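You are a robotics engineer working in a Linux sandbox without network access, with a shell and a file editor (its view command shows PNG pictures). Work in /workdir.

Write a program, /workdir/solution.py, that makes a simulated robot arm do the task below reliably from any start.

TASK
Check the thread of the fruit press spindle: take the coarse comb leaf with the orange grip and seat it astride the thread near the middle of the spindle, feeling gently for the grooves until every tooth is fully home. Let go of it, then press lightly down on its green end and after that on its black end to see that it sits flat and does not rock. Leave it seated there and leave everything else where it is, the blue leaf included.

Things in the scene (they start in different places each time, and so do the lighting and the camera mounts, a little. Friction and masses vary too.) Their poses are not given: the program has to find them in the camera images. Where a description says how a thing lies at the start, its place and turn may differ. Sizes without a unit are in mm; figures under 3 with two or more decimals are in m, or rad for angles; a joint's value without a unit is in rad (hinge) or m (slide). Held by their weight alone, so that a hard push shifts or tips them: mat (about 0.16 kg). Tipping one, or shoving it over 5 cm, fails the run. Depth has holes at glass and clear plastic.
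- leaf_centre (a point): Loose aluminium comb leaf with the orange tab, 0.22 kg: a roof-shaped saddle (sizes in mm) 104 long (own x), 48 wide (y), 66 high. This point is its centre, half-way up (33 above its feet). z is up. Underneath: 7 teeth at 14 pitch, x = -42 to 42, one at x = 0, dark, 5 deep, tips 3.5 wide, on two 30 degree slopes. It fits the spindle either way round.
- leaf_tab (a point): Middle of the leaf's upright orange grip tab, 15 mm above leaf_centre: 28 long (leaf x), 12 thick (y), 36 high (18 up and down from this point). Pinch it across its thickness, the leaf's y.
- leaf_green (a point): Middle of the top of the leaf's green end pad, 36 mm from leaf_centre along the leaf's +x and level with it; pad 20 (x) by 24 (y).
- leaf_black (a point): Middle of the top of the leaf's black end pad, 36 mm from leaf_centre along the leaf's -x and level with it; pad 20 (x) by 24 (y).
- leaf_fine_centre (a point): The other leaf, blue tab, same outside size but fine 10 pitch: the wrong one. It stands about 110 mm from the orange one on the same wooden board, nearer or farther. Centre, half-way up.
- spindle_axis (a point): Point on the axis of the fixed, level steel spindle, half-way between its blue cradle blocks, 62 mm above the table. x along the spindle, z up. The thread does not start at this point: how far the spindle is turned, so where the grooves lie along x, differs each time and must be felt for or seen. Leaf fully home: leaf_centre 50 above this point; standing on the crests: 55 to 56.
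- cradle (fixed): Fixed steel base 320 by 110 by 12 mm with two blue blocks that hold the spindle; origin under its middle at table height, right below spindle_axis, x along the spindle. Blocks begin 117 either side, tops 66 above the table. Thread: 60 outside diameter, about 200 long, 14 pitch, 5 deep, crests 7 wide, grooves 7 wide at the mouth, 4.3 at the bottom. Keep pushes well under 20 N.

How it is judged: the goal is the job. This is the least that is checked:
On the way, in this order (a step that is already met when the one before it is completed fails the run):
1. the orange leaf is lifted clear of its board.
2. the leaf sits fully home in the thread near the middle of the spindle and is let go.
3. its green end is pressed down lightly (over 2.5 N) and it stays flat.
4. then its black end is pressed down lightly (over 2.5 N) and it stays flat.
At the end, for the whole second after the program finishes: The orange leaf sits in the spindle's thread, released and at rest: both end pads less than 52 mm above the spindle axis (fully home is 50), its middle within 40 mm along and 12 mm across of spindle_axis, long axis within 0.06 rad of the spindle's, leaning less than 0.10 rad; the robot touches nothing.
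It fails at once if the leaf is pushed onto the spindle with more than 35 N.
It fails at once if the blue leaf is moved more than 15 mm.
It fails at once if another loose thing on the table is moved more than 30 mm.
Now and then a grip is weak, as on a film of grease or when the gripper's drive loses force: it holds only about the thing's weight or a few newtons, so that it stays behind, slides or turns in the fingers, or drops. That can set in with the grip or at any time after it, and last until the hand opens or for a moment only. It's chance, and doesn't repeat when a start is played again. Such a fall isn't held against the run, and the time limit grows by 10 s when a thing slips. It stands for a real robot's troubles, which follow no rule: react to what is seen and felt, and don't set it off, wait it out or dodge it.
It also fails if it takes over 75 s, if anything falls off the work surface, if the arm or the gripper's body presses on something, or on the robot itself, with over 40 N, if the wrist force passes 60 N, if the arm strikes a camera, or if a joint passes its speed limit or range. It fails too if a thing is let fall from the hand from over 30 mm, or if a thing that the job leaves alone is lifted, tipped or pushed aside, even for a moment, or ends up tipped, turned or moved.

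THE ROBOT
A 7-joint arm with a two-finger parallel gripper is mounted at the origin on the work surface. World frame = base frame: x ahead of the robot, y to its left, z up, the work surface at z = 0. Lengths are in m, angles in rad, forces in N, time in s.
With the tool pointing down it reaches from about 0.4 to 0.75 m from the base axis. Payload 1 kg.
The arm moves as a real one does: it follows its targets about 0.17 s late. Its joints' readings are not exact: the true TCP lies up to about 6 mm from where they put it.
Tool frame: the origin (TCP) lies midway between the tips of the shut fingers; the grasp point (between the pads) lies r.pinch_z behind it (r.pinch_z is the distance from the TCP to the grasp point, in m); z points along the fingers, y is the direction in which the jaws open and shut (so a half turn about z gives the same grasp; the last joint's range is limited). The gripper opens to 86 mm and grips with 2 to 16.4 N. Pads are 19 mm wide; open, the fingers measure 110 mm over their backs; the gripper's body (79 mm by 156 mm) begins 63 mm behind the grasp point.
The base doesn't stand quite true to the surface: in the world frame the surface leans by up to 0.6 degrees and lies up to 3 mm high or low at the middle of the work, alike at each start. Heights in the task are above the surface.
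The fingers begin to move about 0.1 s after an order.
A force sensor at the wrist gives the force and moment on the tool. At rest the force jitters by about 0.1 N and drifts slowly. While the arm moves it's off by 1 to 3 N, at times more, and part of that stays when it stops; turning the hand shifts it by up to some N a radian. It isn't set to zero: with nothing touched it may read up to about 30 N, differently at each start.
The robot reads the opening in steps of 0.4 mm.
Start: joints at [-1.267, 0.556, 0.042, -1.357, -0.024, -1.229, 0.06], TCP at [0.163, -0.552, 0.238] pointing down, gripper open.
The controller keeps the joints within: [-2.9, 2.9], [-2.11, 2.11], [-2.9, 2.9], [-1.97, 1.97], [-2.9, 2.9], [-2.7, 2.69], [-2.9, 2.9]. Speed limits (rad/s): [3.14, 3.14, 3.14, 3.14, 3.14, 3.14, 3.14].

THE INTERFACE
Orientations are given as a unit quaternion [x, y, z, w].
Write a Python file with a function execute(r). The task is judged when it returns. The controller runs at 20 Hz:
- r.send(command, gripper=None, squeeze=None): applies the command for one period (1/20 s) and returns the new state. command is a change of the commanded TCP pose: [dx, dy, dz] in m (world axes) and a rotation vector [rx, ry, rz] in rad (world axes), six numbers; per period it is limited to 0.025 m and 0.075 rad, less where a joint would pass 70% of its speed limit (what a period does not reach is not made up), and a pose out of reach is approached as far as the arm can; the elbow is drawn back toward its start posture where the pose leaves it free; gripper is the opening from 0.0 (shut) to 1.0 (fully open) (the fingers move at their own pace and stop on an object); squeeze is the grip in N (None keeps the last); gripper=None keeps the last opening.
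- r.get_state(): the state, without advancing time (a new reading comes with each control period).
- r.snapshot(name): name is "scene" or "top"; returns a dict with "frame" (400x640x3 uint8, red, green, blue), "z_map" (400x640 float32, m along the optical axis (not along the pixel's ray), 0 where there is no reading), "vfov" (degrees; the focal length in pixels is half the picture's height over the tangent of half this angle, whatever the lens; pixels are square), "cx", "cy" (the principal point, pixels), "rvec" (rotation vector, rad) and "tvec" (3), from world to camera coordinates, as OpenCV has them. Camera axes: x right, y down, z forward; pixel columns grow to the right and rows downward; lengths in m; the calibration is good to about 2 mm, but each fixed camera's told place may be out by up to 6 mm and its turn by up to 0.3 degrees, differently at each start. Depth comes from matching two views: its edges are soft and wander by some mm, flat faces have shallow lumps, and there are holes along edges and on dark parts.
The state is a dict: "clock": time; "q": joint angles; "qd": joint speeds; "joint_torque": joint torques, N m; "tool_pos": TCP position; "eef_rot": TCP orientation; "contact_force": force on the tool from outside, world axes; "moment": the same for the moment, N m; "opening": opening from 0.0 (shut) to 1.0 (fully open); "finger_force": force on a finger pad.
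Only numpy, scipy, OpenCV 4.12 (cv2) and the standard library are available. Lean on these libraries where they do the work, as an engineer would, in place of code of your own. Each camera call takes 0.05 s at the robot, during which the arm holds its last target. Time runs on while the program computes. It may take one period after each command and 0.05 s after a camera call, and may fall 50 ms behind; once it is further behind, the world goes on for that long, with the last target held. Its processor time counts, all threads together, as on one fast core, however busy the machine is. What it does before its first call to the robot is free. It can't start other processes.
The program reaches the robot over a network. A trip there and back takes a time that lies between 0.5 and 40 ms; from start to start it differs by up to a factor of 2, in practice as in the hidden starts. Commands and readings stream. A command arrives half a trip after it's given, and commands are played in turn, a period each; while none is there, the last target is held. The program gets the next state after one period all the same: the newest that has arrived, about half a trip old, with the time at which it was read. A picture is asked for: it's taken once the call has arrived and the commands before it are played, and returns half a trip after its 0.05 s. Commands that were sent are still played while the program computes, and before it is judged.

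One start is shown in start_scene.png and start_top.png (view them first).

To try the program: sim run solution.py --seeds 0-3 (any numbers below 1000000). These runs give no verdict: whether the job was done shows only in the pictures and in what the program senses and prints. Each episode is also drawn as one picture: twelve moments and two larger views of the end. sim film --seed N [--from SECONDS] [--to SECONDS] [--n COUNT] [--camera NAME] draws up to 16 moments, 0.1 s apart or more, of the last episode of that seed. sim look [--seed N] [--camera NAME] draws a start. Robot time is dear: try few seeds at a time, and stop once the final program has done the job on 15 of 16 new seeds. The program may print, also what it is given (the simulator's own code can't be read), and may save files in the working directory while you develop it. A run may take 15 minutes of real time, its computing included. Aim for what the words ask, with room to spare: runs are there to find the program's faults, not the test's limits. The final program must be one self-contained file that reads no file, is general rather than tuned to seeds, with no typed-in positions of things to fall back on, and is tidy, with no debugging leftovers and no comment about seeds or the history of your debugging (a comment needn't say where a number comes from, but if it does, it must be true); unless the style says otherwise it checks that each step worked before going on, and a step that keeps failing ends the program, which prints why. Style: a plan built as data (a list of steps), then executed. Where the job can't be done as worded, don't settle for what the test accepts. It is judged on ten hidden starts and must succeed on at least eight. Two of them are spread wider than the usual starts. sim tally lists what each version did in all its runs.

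View /workdir/start_scene.png

View /workdir/start_top.png

```bash
cd /workdir; ls -la; sim --help; sim run --help; sim look --help; sim film --help; python3 -V; nproc
```

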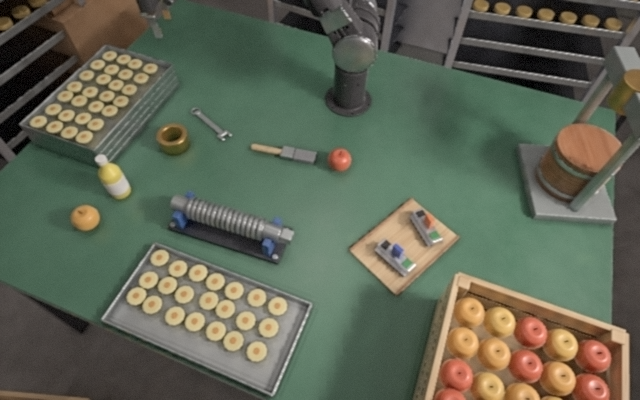

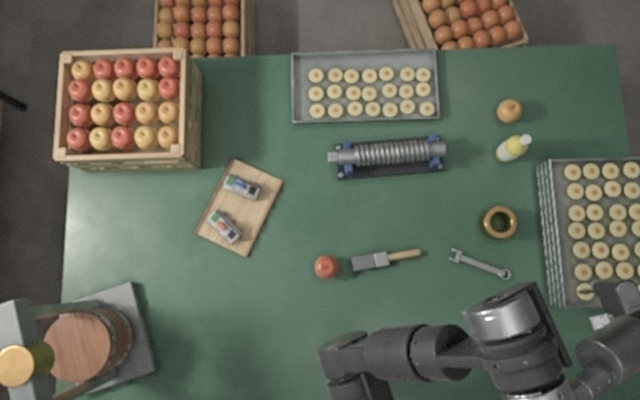

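```text
total 736
drwxr-xr-x  3 agent agent   4096 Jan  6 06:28 .
drwxr-xr-x 23 root  root    4096 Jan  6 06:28 ..
drwxr-xr-x  2 agent agent   4096 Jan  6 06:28 pics
-rw-r--r--  1 agent agent 375658 Jan  1  1970 start_scene.png
-rw-r--r--  1 agent agent 361738 Jan  1  1970 start_top.png
usage: sim [-h] {run,look,film,tally} ...

positional arguments:
  {run,look,film,tally}

options:
  -h, --help            show this help message and exit
usage: sim run [-h] [--seeds SEEDS] [--film] program

positional arguments:
  program

options:
  -h, --help     show this help message and exit
  --seeds SEEDS
  --film
usage: sim look [-h] [--seed SEED] [--camera CAMERA]

options:
  -h, --help       show this help message and exit
  --seed SEED
  --camera CAMERA
usage: sim film [-h] [--seed SEED] [--from START] [--to STOP] [--n N]
                [--camera CAMERA]

options:
  -h, --help       show this help message and exit
  --seed SEED
  --from START
  --to STOP
  --n N
  --camera CAMERA
Python 3.13.15
4
```

```bash
cd /workdir; mkdir -p data; cat > grab.py <<'E'
import numpy as np, pickle, time, os
def execute(r):
    s=r.get_state(); print(s, r.pinch_z, [a for a in dir(r) if not a.startswith('_')])
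    out={'state':s}
    for n in ('scene','top'):
        out[n]=[r.snapshot(n) for i in range(4)]
        print({k:v for k,v in out[n][0].items() if k not in('frame','z_map')})
    k=len(os.listdir('/workdir/data'))
    pickle.dump(out,open('/workdir/data/g%02d.pkl'%k,'wb'))
    print(r.get_state()['clock'])
E
time sim run grab.py --seeds 0-5; ls data pics; sim tally
```

```text
seed 0: ran (1.95 s)
  peaks (forces smoothed over 0.04 s; joint_speed as a share of its limit): {'wrist_N': 1.53, 'joint_speed': 0.01}
  printed:
    {'clock': 0.0, 'q': array([-1.26759726,  0.56696782,  0.04382126, -1.36630339, -0.02130547,
           -1.22933964,  0.06032975]), 'qd': array([-3.27588856e-03,  8.59996368e-03,  8.44636596e-05, -6.74353668e-03,
            2.88738160e-03,  2.86700478e-03,  1.40934327e-04]), 'joint_torque': array([  0.10078496, -29.87659868,  -1.63939231,   8.90148079,
            -0.62029179,  -0.12415975,   0.06342808]), 'tool_pos': array([ 0.16258542, -0.54682902,  0.22882723]), 'eef_rot': array([ 0.80104415, -0.59851497, -0.00756794, -0.00713   ]), 'contact_force': array([  6.24950497,  12.06010296, -20.20376912]), 'moment': array([ 0.38835182, -0.02305594,  0.10492105]), 'finger_force': 0.0, 'opening': 0.9988543371522095} 0.0115 ['Unreachable', 'get_state', 'pinch_z', 'send', 'snapshot']
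    {'vfov': 49.26908335497559, 'cx': 318.9920580898682, 'cy': 201.56766487329605, 'rvec': array([ 1.55773099,  2.22031284, -0.67834255]), 'tvec': array([ 0.08012468, -0.33414366,  1.47471929])}
    {'vfov': 48.78528887544082, 'cx': 321.89978228527167, 'cy': 200.94996339560387, 'rvec': array([ 2.13881967, -2.15394663,  0.1633543 ]), 'tvec': array([0.06174871, 0.46659134, 1.24301304])}
    0.6333
seed 1: ran (1.92 s)
  peaks (forces smoothed over 0.04 s; joint_speed as a share of its limit): {'wrist_N': 1.53, 'joint_speed': 0.01}
  printed:
    {'clock': 0.0, 'q': array([-1.26757781,  0.56698564,  0.04379415, -1.36632275, -0.02129997,
           -1.22928821,  0.06029131]), 'qd': array([-0.00302409,  0.00923945,  0.0033697 , -0.00525389,  0.00310353,
            0.00155996,  0.00063426]), 'joint_torque': array([  0.10998143, -29.80816821,  -1.60649528,   8.98293963,
            -0.55933478,  -0.09787765,   0.06235664]), 'tool_pos': array([ 0.16258611, -0.54683322,  0.22881175]), 'eef_rot': array([ 0.80105416, -0.59850169, -0.00756442, -0.00712289]), 'contact_force': array([  1.8093634 , -11.46262945,  -5.20888105]), 'moment': array([ 0.0249307 , -0.01584344,  0.03106531]), 'finger_force': 0.0, 'opening': 0.9988543371522095} 0.0115 ['Unreachable', 'get_state', 'pinch_z', 'send', 'snapshot']
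    {'vfov': 49.26908335497559, 'cx': 318.9920580898682, 'cy': 201.56766487329605, 'rvec': array([ 1.5995641 ,  2.17208264, -0.67667659]), 'tvec': array([ 0.05597195, -0.34005039,  1.44664906])}
    {'vfov': 48.78528887544082, 'cx': 321.89978228527167, 'cy': 200.94996339560387, 'rvec': array([ 2.11904875, -2.1626823 ,  0.1666083 ]), 'tvec': array([0.08132119, 0.45941696, 1.26393414])}
    0.6083
seed 2: ran (1.88 s)
  peaks (forces smoothed over 0.04 s; joint_speed as a share of its limit): {'wrist_N': 1.53, 'joint_speed': 0.01}
  printed:
    {'clock': 0.0, 'q': array([-1.26755164,  0.56698631,  0.04380665, -1.36630521, -0.02132113,
           -1.22927261,  0.06030427]), 'qd': array([-0.00048055,  0.00992648,  0.00254246, -0.00799888,  0.00289096,
            0.00068135,  0.00010198]), 'joint_torque': array([ 9.95504480e-02, -2.98709796e+01, -1.70877005e+00,  8.90073438e+00,
           -6.01544527e-01, -1.19515467e-01, -1.05903081e-02]), 'tool_pos': array([ 0.1626052 , -0.54684222,  0.22881713]), 'eef_rot': array([ 0.8010635 , -0.59848949, -0.00755453, -0.00710816]), 'contact_force': array([ -0.46682524,  -4.39643792, -17.32911564]), 'moment': array([ 0.09173126, -0.25997878,  0.06249185]), 'finger_force': 0.0, 'opening': 0.9988543371522095} 0.0115 ['Unreachable', 'get_state', 'pinch_z', 'send', 'snapshot']
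    {'vfov': 49.26908335497559, 'cx': 318.9920580898682, 'cy': 201.56766487329605, 'rvec': array([ 1.56567668,  2.21629067, -0.70808933]), 'tvec': array([ 0.0985799 , -0.34285021,  1.47616693])}
    {'vfov': 48.78528887544082, 'cx': 321.89978228527167, 'cy': 200.94996339560387, 'rvec': array([ 2.16998916, -2.13936166,  0.19124573]), 'tvec': array([0.05177747, 0.46949634, 1.27232404])}
    0.575
seed 3: ran (1.85 s)
  peaks (forces smoothed over 0.04 s; joint_speed as a share of its limit): {'wrist_N': 1.53, 'joint_speed': 0.01}
  printed:
    {'clock': 0.0, 'q': array([-1.2675705 ,  0.56698281,  0.04378723, -1.36630742, -0.0212738 ,
           -1.22929846,  0.0603104 ]), 'qd': array([-0.00137938,  0.01026632,  0.00117073, -0.00759796,  0.00205672,
           -0.0007948 , -0.00012257]), 'joint_torque': array([  0.16902523, -29.84175745,  -1.67304325,   8.83824005,
            -0.6033236 ,  -0.0797967 ,   0.07663838]), 'tool_pos': array([ 0.16259467, -0.54683298,  0.22881766]), 'eef_rot': array([ 0.80104611, -0.5985125 , -0.0075556 , -0.0071293 ]), 'contact_force': array([ 5.6819105 , -0.03446319,  0.50792849]), 'moment': array([-0.0062143 , -0.07664883,  0.04102056]), 'finger_force': 0.0, 'opening': 0.9988543371522095} 0.0115 ['Unreachable', 'get_state', 'pinch_z', 'send', 'snapshot']
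    {'vfov': 49.26908335497559, 'cx': 318.9920580898682, 'cy': 201.56766487329605, 'rvec': array([ 1.57492456,  2.20861194, -0.6921991 ]), 'tvec': array([ 0.0948602 , -0.34638456,  1.47367505])}
    {'vfov': 48.78528887544082, 'cx': 321.89978228527167, 'cy': 200.94996339560387, 'rvec': array([ 2.17933035, -2.12987742,  0.12747821]), 'tvec': array([0.0740432 , 0.44911648, 1.27919079])}
    0.5417
seed 4: ran (1.98 s)
  peaks (forces smoothed over 0.04 s; joint_speed as a share of its limit): {'wrist_N': 1.53, 'joint_speed': 0.01}
  printed:
    {'clock': 0.0, 'q': array([-1.26757323,  0.56698646,  0.04380116, -1.36629182, -0.02129592,
           -1.22929978,  0.06026821]), 'qd': array([-2.05181464e-03,  8.54844391e-03,  7.20015536e-04, -6.33743095e-03,
            2.71713364e-03, -9.20153329e-05, -1.27035858e-04]), 'joint_torque': array([ 1.24107916e-01, -2.99263607e+01, -1.69804997e+00,  8.91328373e+00,
           -6.34453471e-01, -2.94281264e-02, -2.71675844e-02]), 'tool_pos': array([ 0.16259632, -0.54684081,  0.22882079]), 'eef_rot': array([ 0.80106369, -0.59848909, -0.00755453, -0.00712089]), 'contact_force': array([-14.12782115,  -1.17105479,  -4.27952819]), 'moment': array([-0.06186053,  0.38146309,  0.12891133]), 'finger_force': 0.0, 'opening': 0.9988543371522095} 0.0115 ['Unreachable', 'get_state', 'pinch_z', 'send', 'snapshot']
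    {'vfov': 49.26908335497559, 'cx': 318.9920580898682, 'cy': 201.56766487329605, 'rvec': array([ 1.57970212,  2.1772307 , -0.71147014]), 'tvec': array([ 0.05243962, -0.31586571,  1.48519261])}
    {'vfov': 48.78528887544082, 'cx': 321.89978228527167, 'cy': 200.94996339560387, 'rvec': array([ 2.14508215, -2.11936844,  0.15505648]), 'tvec': array([0.07565897, 0.46952841, 1.26155883])}
    0.6667
seed 5: ran (1.98 s)
  peaks (forces smoothed over 0.04 s; joint_speed as a share of its limit): {'wrist_N': 1.53, 'joint_speed': 0.01}
  printed:
    {'clock': 0.0, 'q': array([-1.26756903,  0.56696584,  0.0437961 , -1.36633707, -0.02129222,
           -1.22932422,  0.06026232]), 'qd': array([-0.00239854,  0.00778673,  0.00203416, -0.00677038,  0.00281573,
           -0.00191884, -0.00112539]), 'joint_torque': array([  0.1526501 , -29.94298134,  -1.63533234,   8.8067419 ,
            -0.64680191,  -0.13651007,   0.09135353]), 'tool_pos': array([ 0.16258856, -0.54681543,  0.22881821]), 'eef_rot': array([ 0.80106516, -0.5984867 , -0.00757502, -0.00713449]), 'contact_force': array([  2.77994313, -14.19244129,  -2.76775365]), 'moment': array([-0.95451297, -0.09851584, -0.44236294]), 'finger_force': 0.0, 'opening': 0.9988543371522095} 0.0115 ['Unreachable', 'get_state', 'pinch_z', 'send', 'snapshot']
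    {'vfov': 49.26908335497559, 'cx': 318.9920580898682, 'cy': 201.56766487329605, 'rvec': array([ 1.53958083,  2.23139603, -0.68011053]), 'tvec': array([ 0.10603853, -0.33861123,  1.46539956])}
    {'vfov': 48.78528887544082, 'cx': 321.89978228527167, 'cy': 200.94996339560387, 'rvec': array([ 2.13940784, -2.17117087,  0.17420896]), 'tvec': array([0.06783572, 0.45535686, 1.25862848])}
    0.6667
6 run
data:
g00.pkl
g01.pkl
g02.pkl
g03.pkl
g04.pkl
g05.pkl

pics:
version 1, grab.py: 6 runs, on seeds 0-5; peak wrist force 2 N, highest fall 0 mm, largest shift of a thing to be left alone 0 mm
The program as it stands hasn't run.

real	0m47.761s
user	0m0.063s
sys	0m0.012s
```

```bash
cd /workdir; cat > view.py <<'E'
import numpy as np, pickle, cv2
def cloud(s):
    f=200/np.tan(np.radians(s['vfov'])/2)
    v,u=np.mgrid[:400,:640]; z=s['z_map']
    P=np.stack([(u-s['cx'])/f*z,(v-s['cy'])/f*z,z],-1)
    R=cv2.Rodrigues(np.array(s['rvec']))[0]
    return (P-s['tvec'])@R, -R.T@s['tvec']
if __name__=='__main__':
  rows=[]
  for k in range(6):
    d=pickle.load(open('data/g%02d.pkl'%k,'rb'))
    rows.append(np.hstack([d[n][0]['frame'][...,::-1] for n in('scene','top')]))
    print([cloud(d[n][0])[1] for n in('scene','top')])
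  cv2.imwrite('a.png',np.vstack(rows[:3]));cv2.imwrite('b.png',np.vstack(rows[3:]))
  d=pickle.load(open('data/g00.pkl','rb'))
  o=[]
  for n in('scene','top'):
    W,_=cloud(d[n][0]); im=cv2.applyColorMap(np.clip((W[...,2]+.01)/.13*255,0,255).astype('u1'),cv2.COLORMAP_TURBO); im[d[n][0]['z_map']==0]=0
    o.append(cv2.resize(im,None,fx=2,fy=2,interpolation=0))
    zs=np.array([s['z_map'] for s in d[n]]); ok=(zs>0).all(0); print(np.median(zs.std(0)[ok]), np.array([s['frame'] for s in d[n]]).std(0).mean())
  cv2.imwrite('c.png',np.vstack(o))
E
python3 view.py
```

View /workdir/a.png

View /workdir/b.png

View /workdir/c.png

```text
[array([1.07046625, 0.29224219, 1.03032299]), array([0.27873042, 0.06420544, 1.29799415])]
[array([1.08909704, 0.29975703, 1.01505981]), array([0.27175059, 0.09098853, 1.32657035])]
[array([1.08893098, 0.2829335 , 1.01728896]), array([0.28582489, 0.0749872 , 1.32521626])]
[array([1.07347721, 0.26850151, 0.99353624]), array([0.26044836, 0.07450094, 1.31978136])]
[array([1.08560011, 0.30792477, 1.01733618]), array([0.26300207, 0.06217566, 1.32086184])]
[array([1.07684067, 0.27929484, 1.0176965 ]), array([0.27216462, 0.0857257 , 1.30945589])]
0.0021603068 1.3400004675430401
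0.002225652 1.5816126802044086
```

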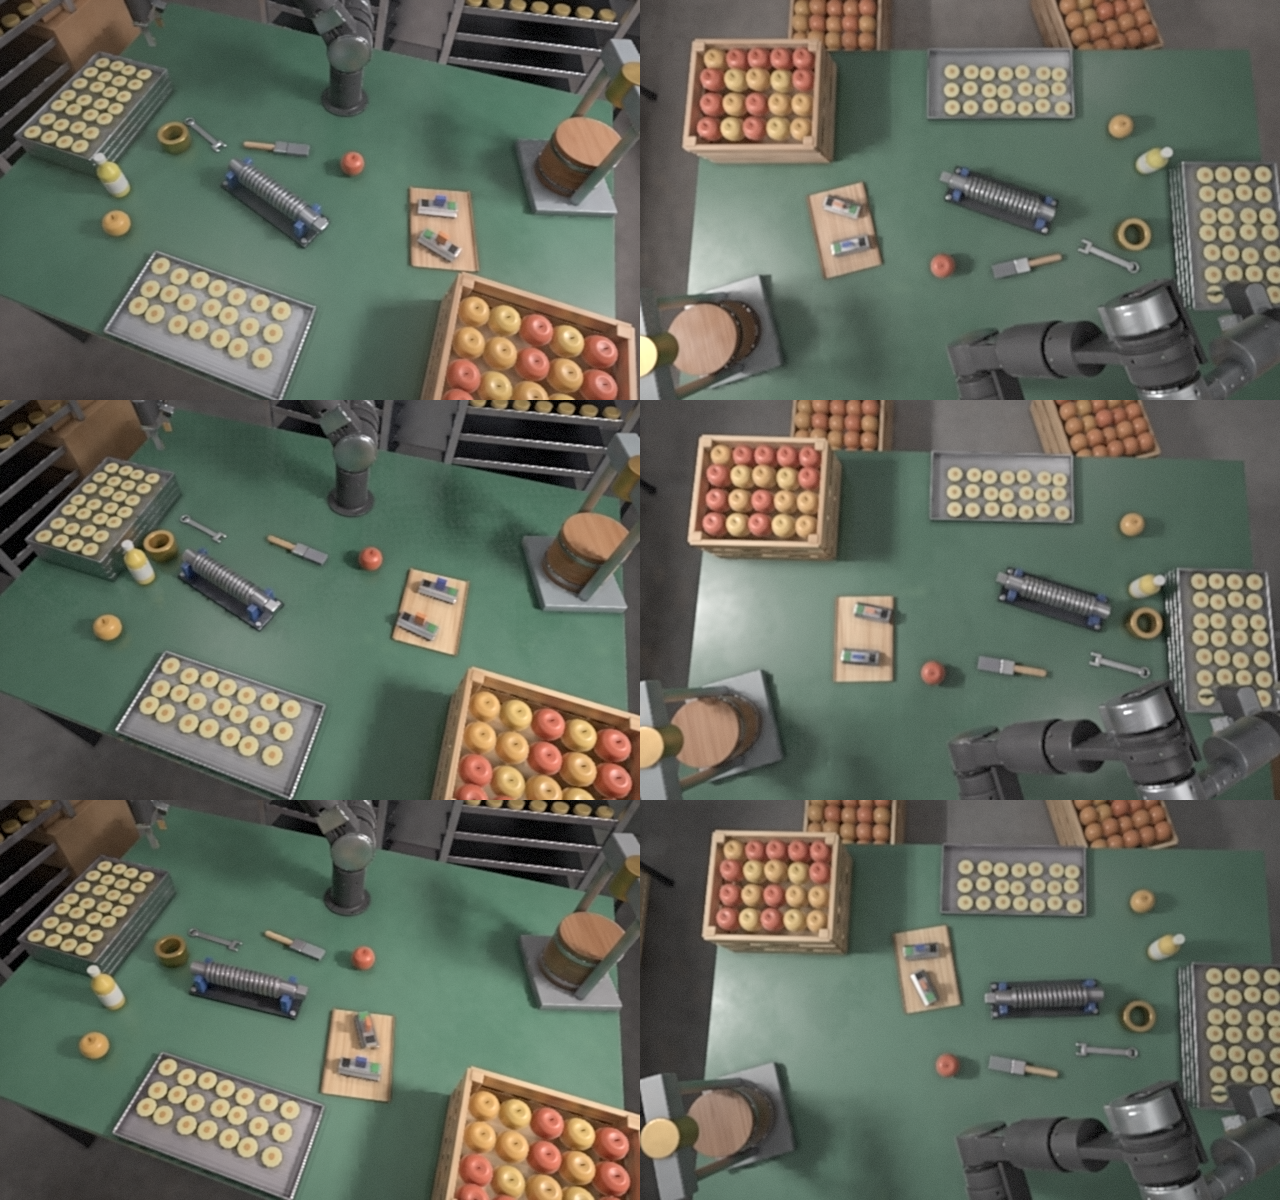

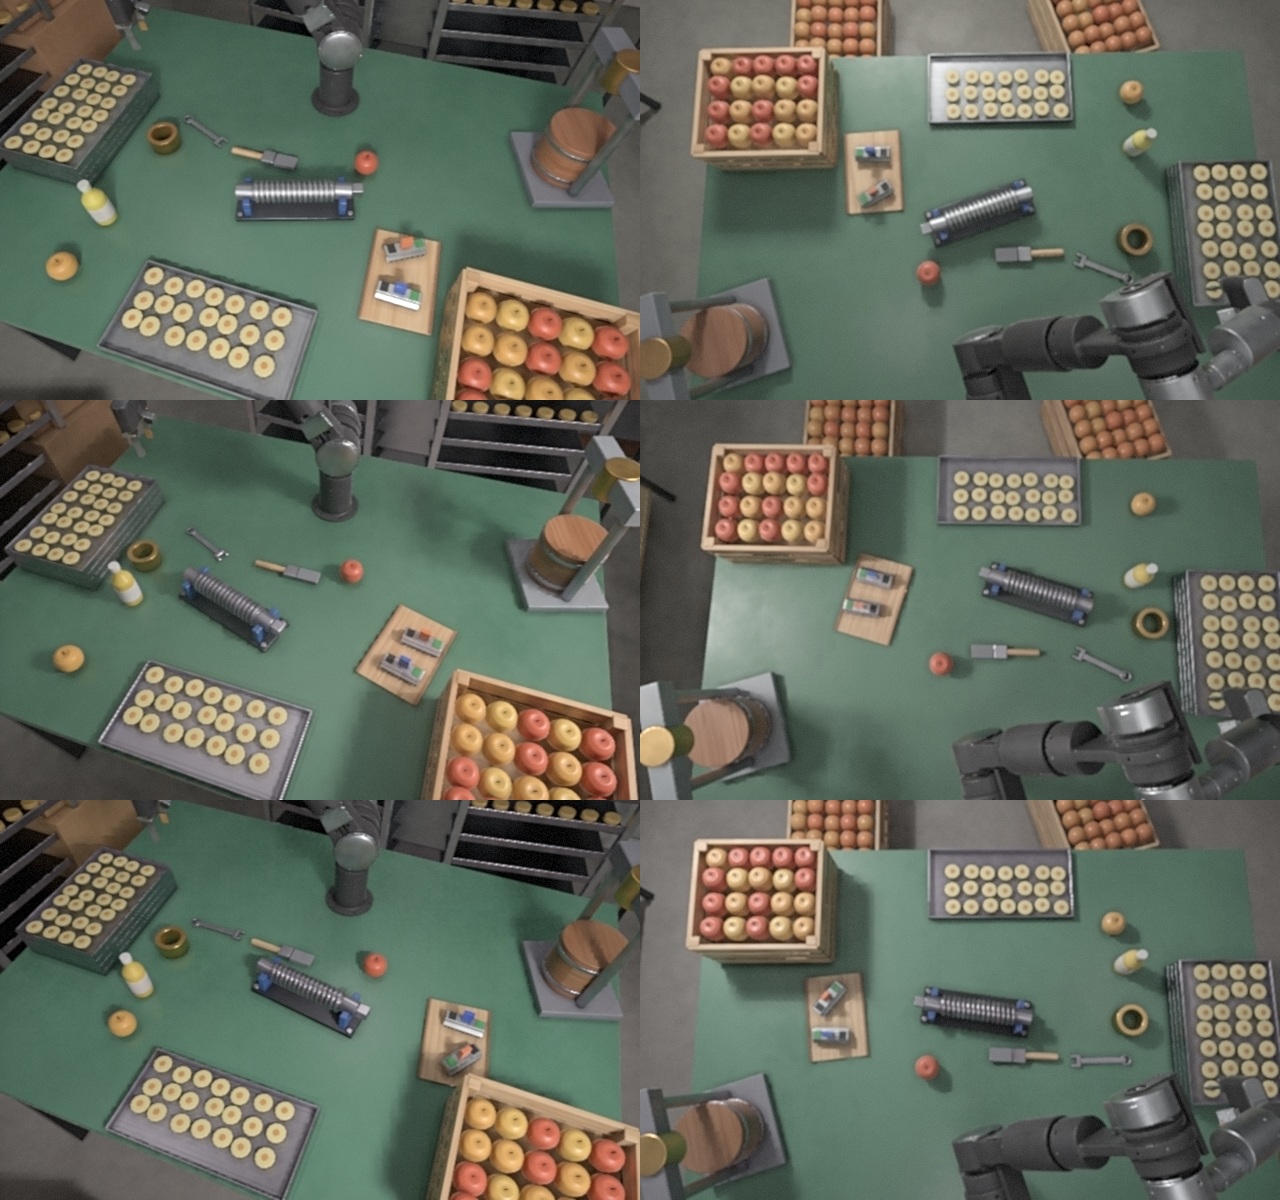

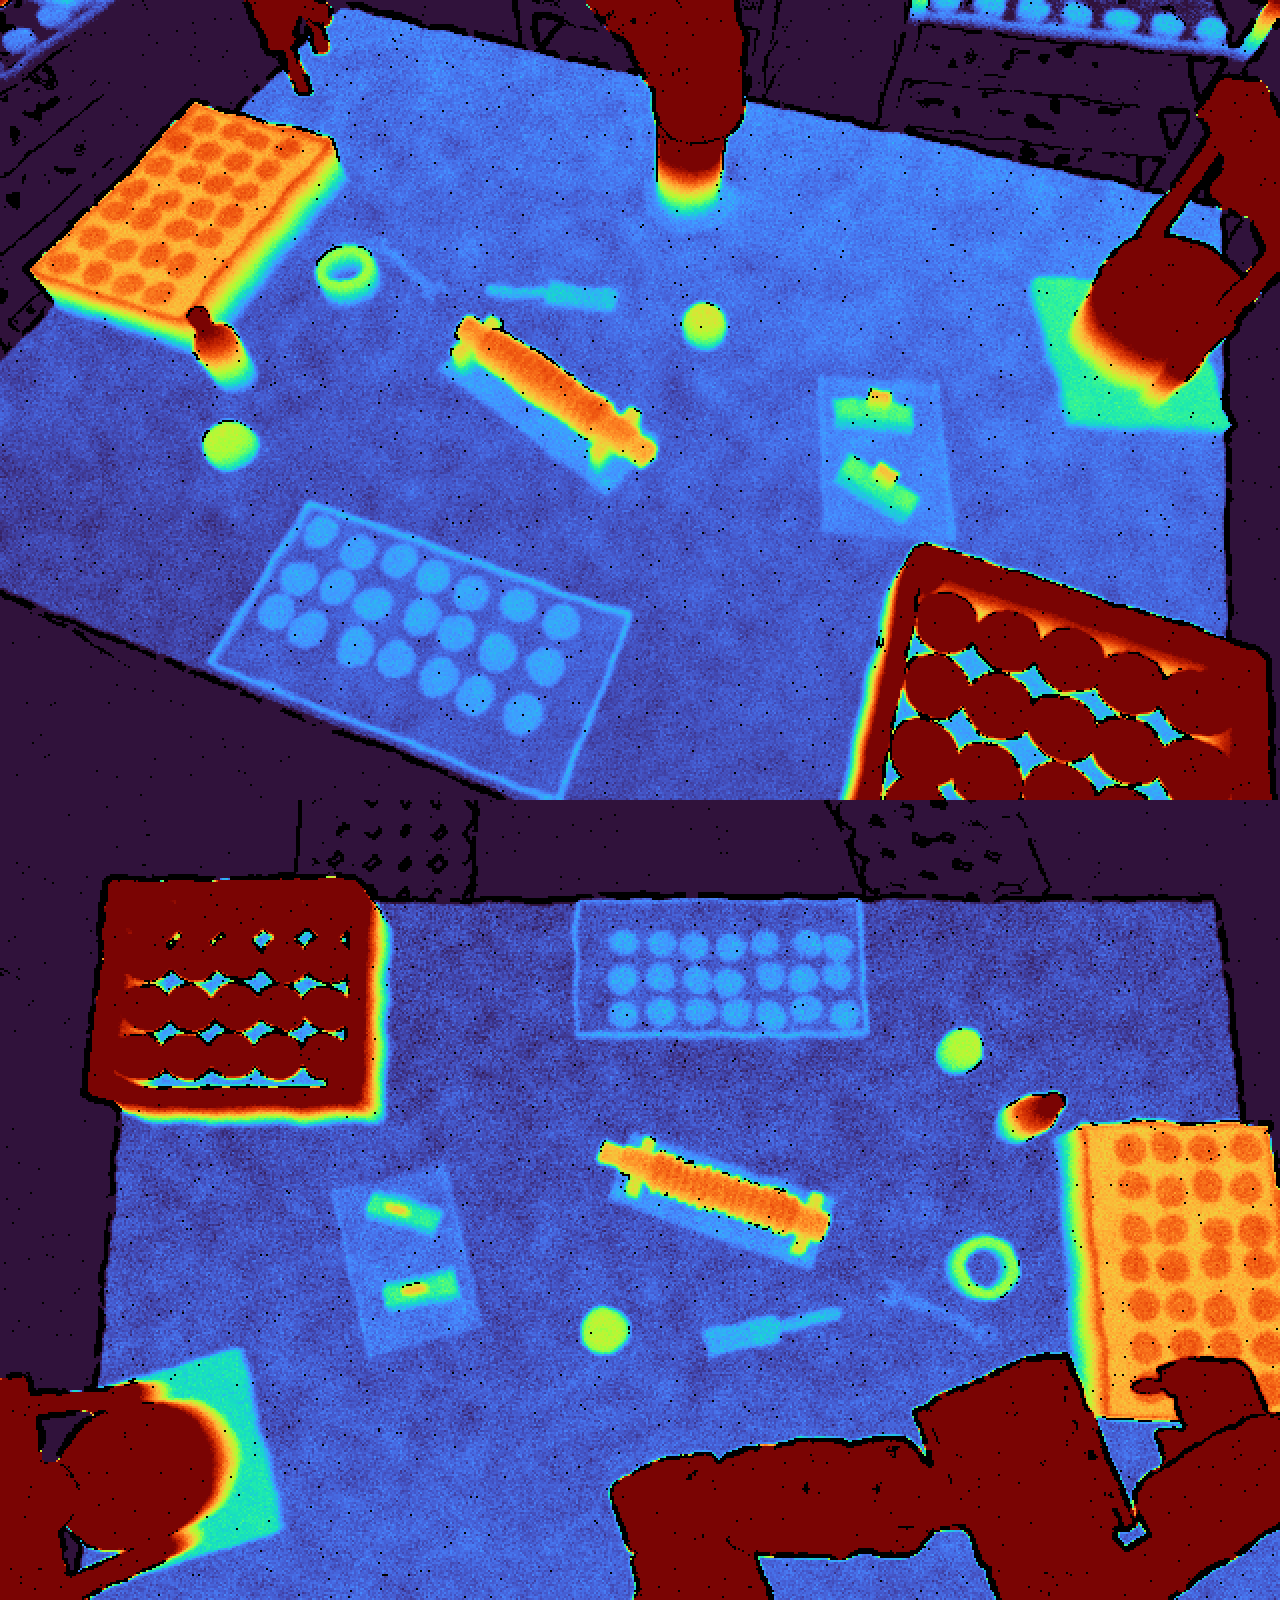

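```bash
cd /workdir; cat > v2.py <<'E'
from view import *
C={0:((440,228),(845,228)),1:((430,210),(865,238)),2:((360,255),(925,170)),3:((400,280),(875,172)),4:((410,255),(873,198)),5:((457,242),(836,218))}
rows=[]
for k in range(6):
    d=pickle.load(open('data/g%02d.pkl'%k,'rb'))
    r=[]
    for n,(u,v) in zip(('scene','top'),C[k]):
        u%=640
        im=np.mean([s['frame'] for s in d[n]],0).astype('u1')[v-45:v+45,u-40:u+40,::-1]
        r.append(cv2.resize(im,None,fx=5,fy=5,interpolation=cv2.INTER_CUBIC))
    rows.append(np.hstack(r))
cv2.imwrite('a.png',np.vstack([np.hstack(rows[i:i+2]) for i in (0,2,4)]))
d=pickle.load(open('data/g03.pkl','rb'))
r=[]
for n,(u,v) in zip(('scene','top'),((300,198),(340,213))):
    im=np.mean([s['frame'] for s in d[n]],0).astype('u1')[v-40:v+40,u-75:u+75,::-1]
    r.append(cv2.resize(im,None,fx=8,fy=8,interpolation=cv2.INTER_CUBIC))
cv2.imwrite('b.png',np.vstack(r))
E
python3 v2.py; sim look --seed 3 --camera foo; sim film --seed 3 --n 1; ls pics
```

View /workdir/a.png

View /workdir/b.png

```text
picture: /workdir/pics/part_0_3.png
part_0_3.png
refused: cameras: scene, top
```

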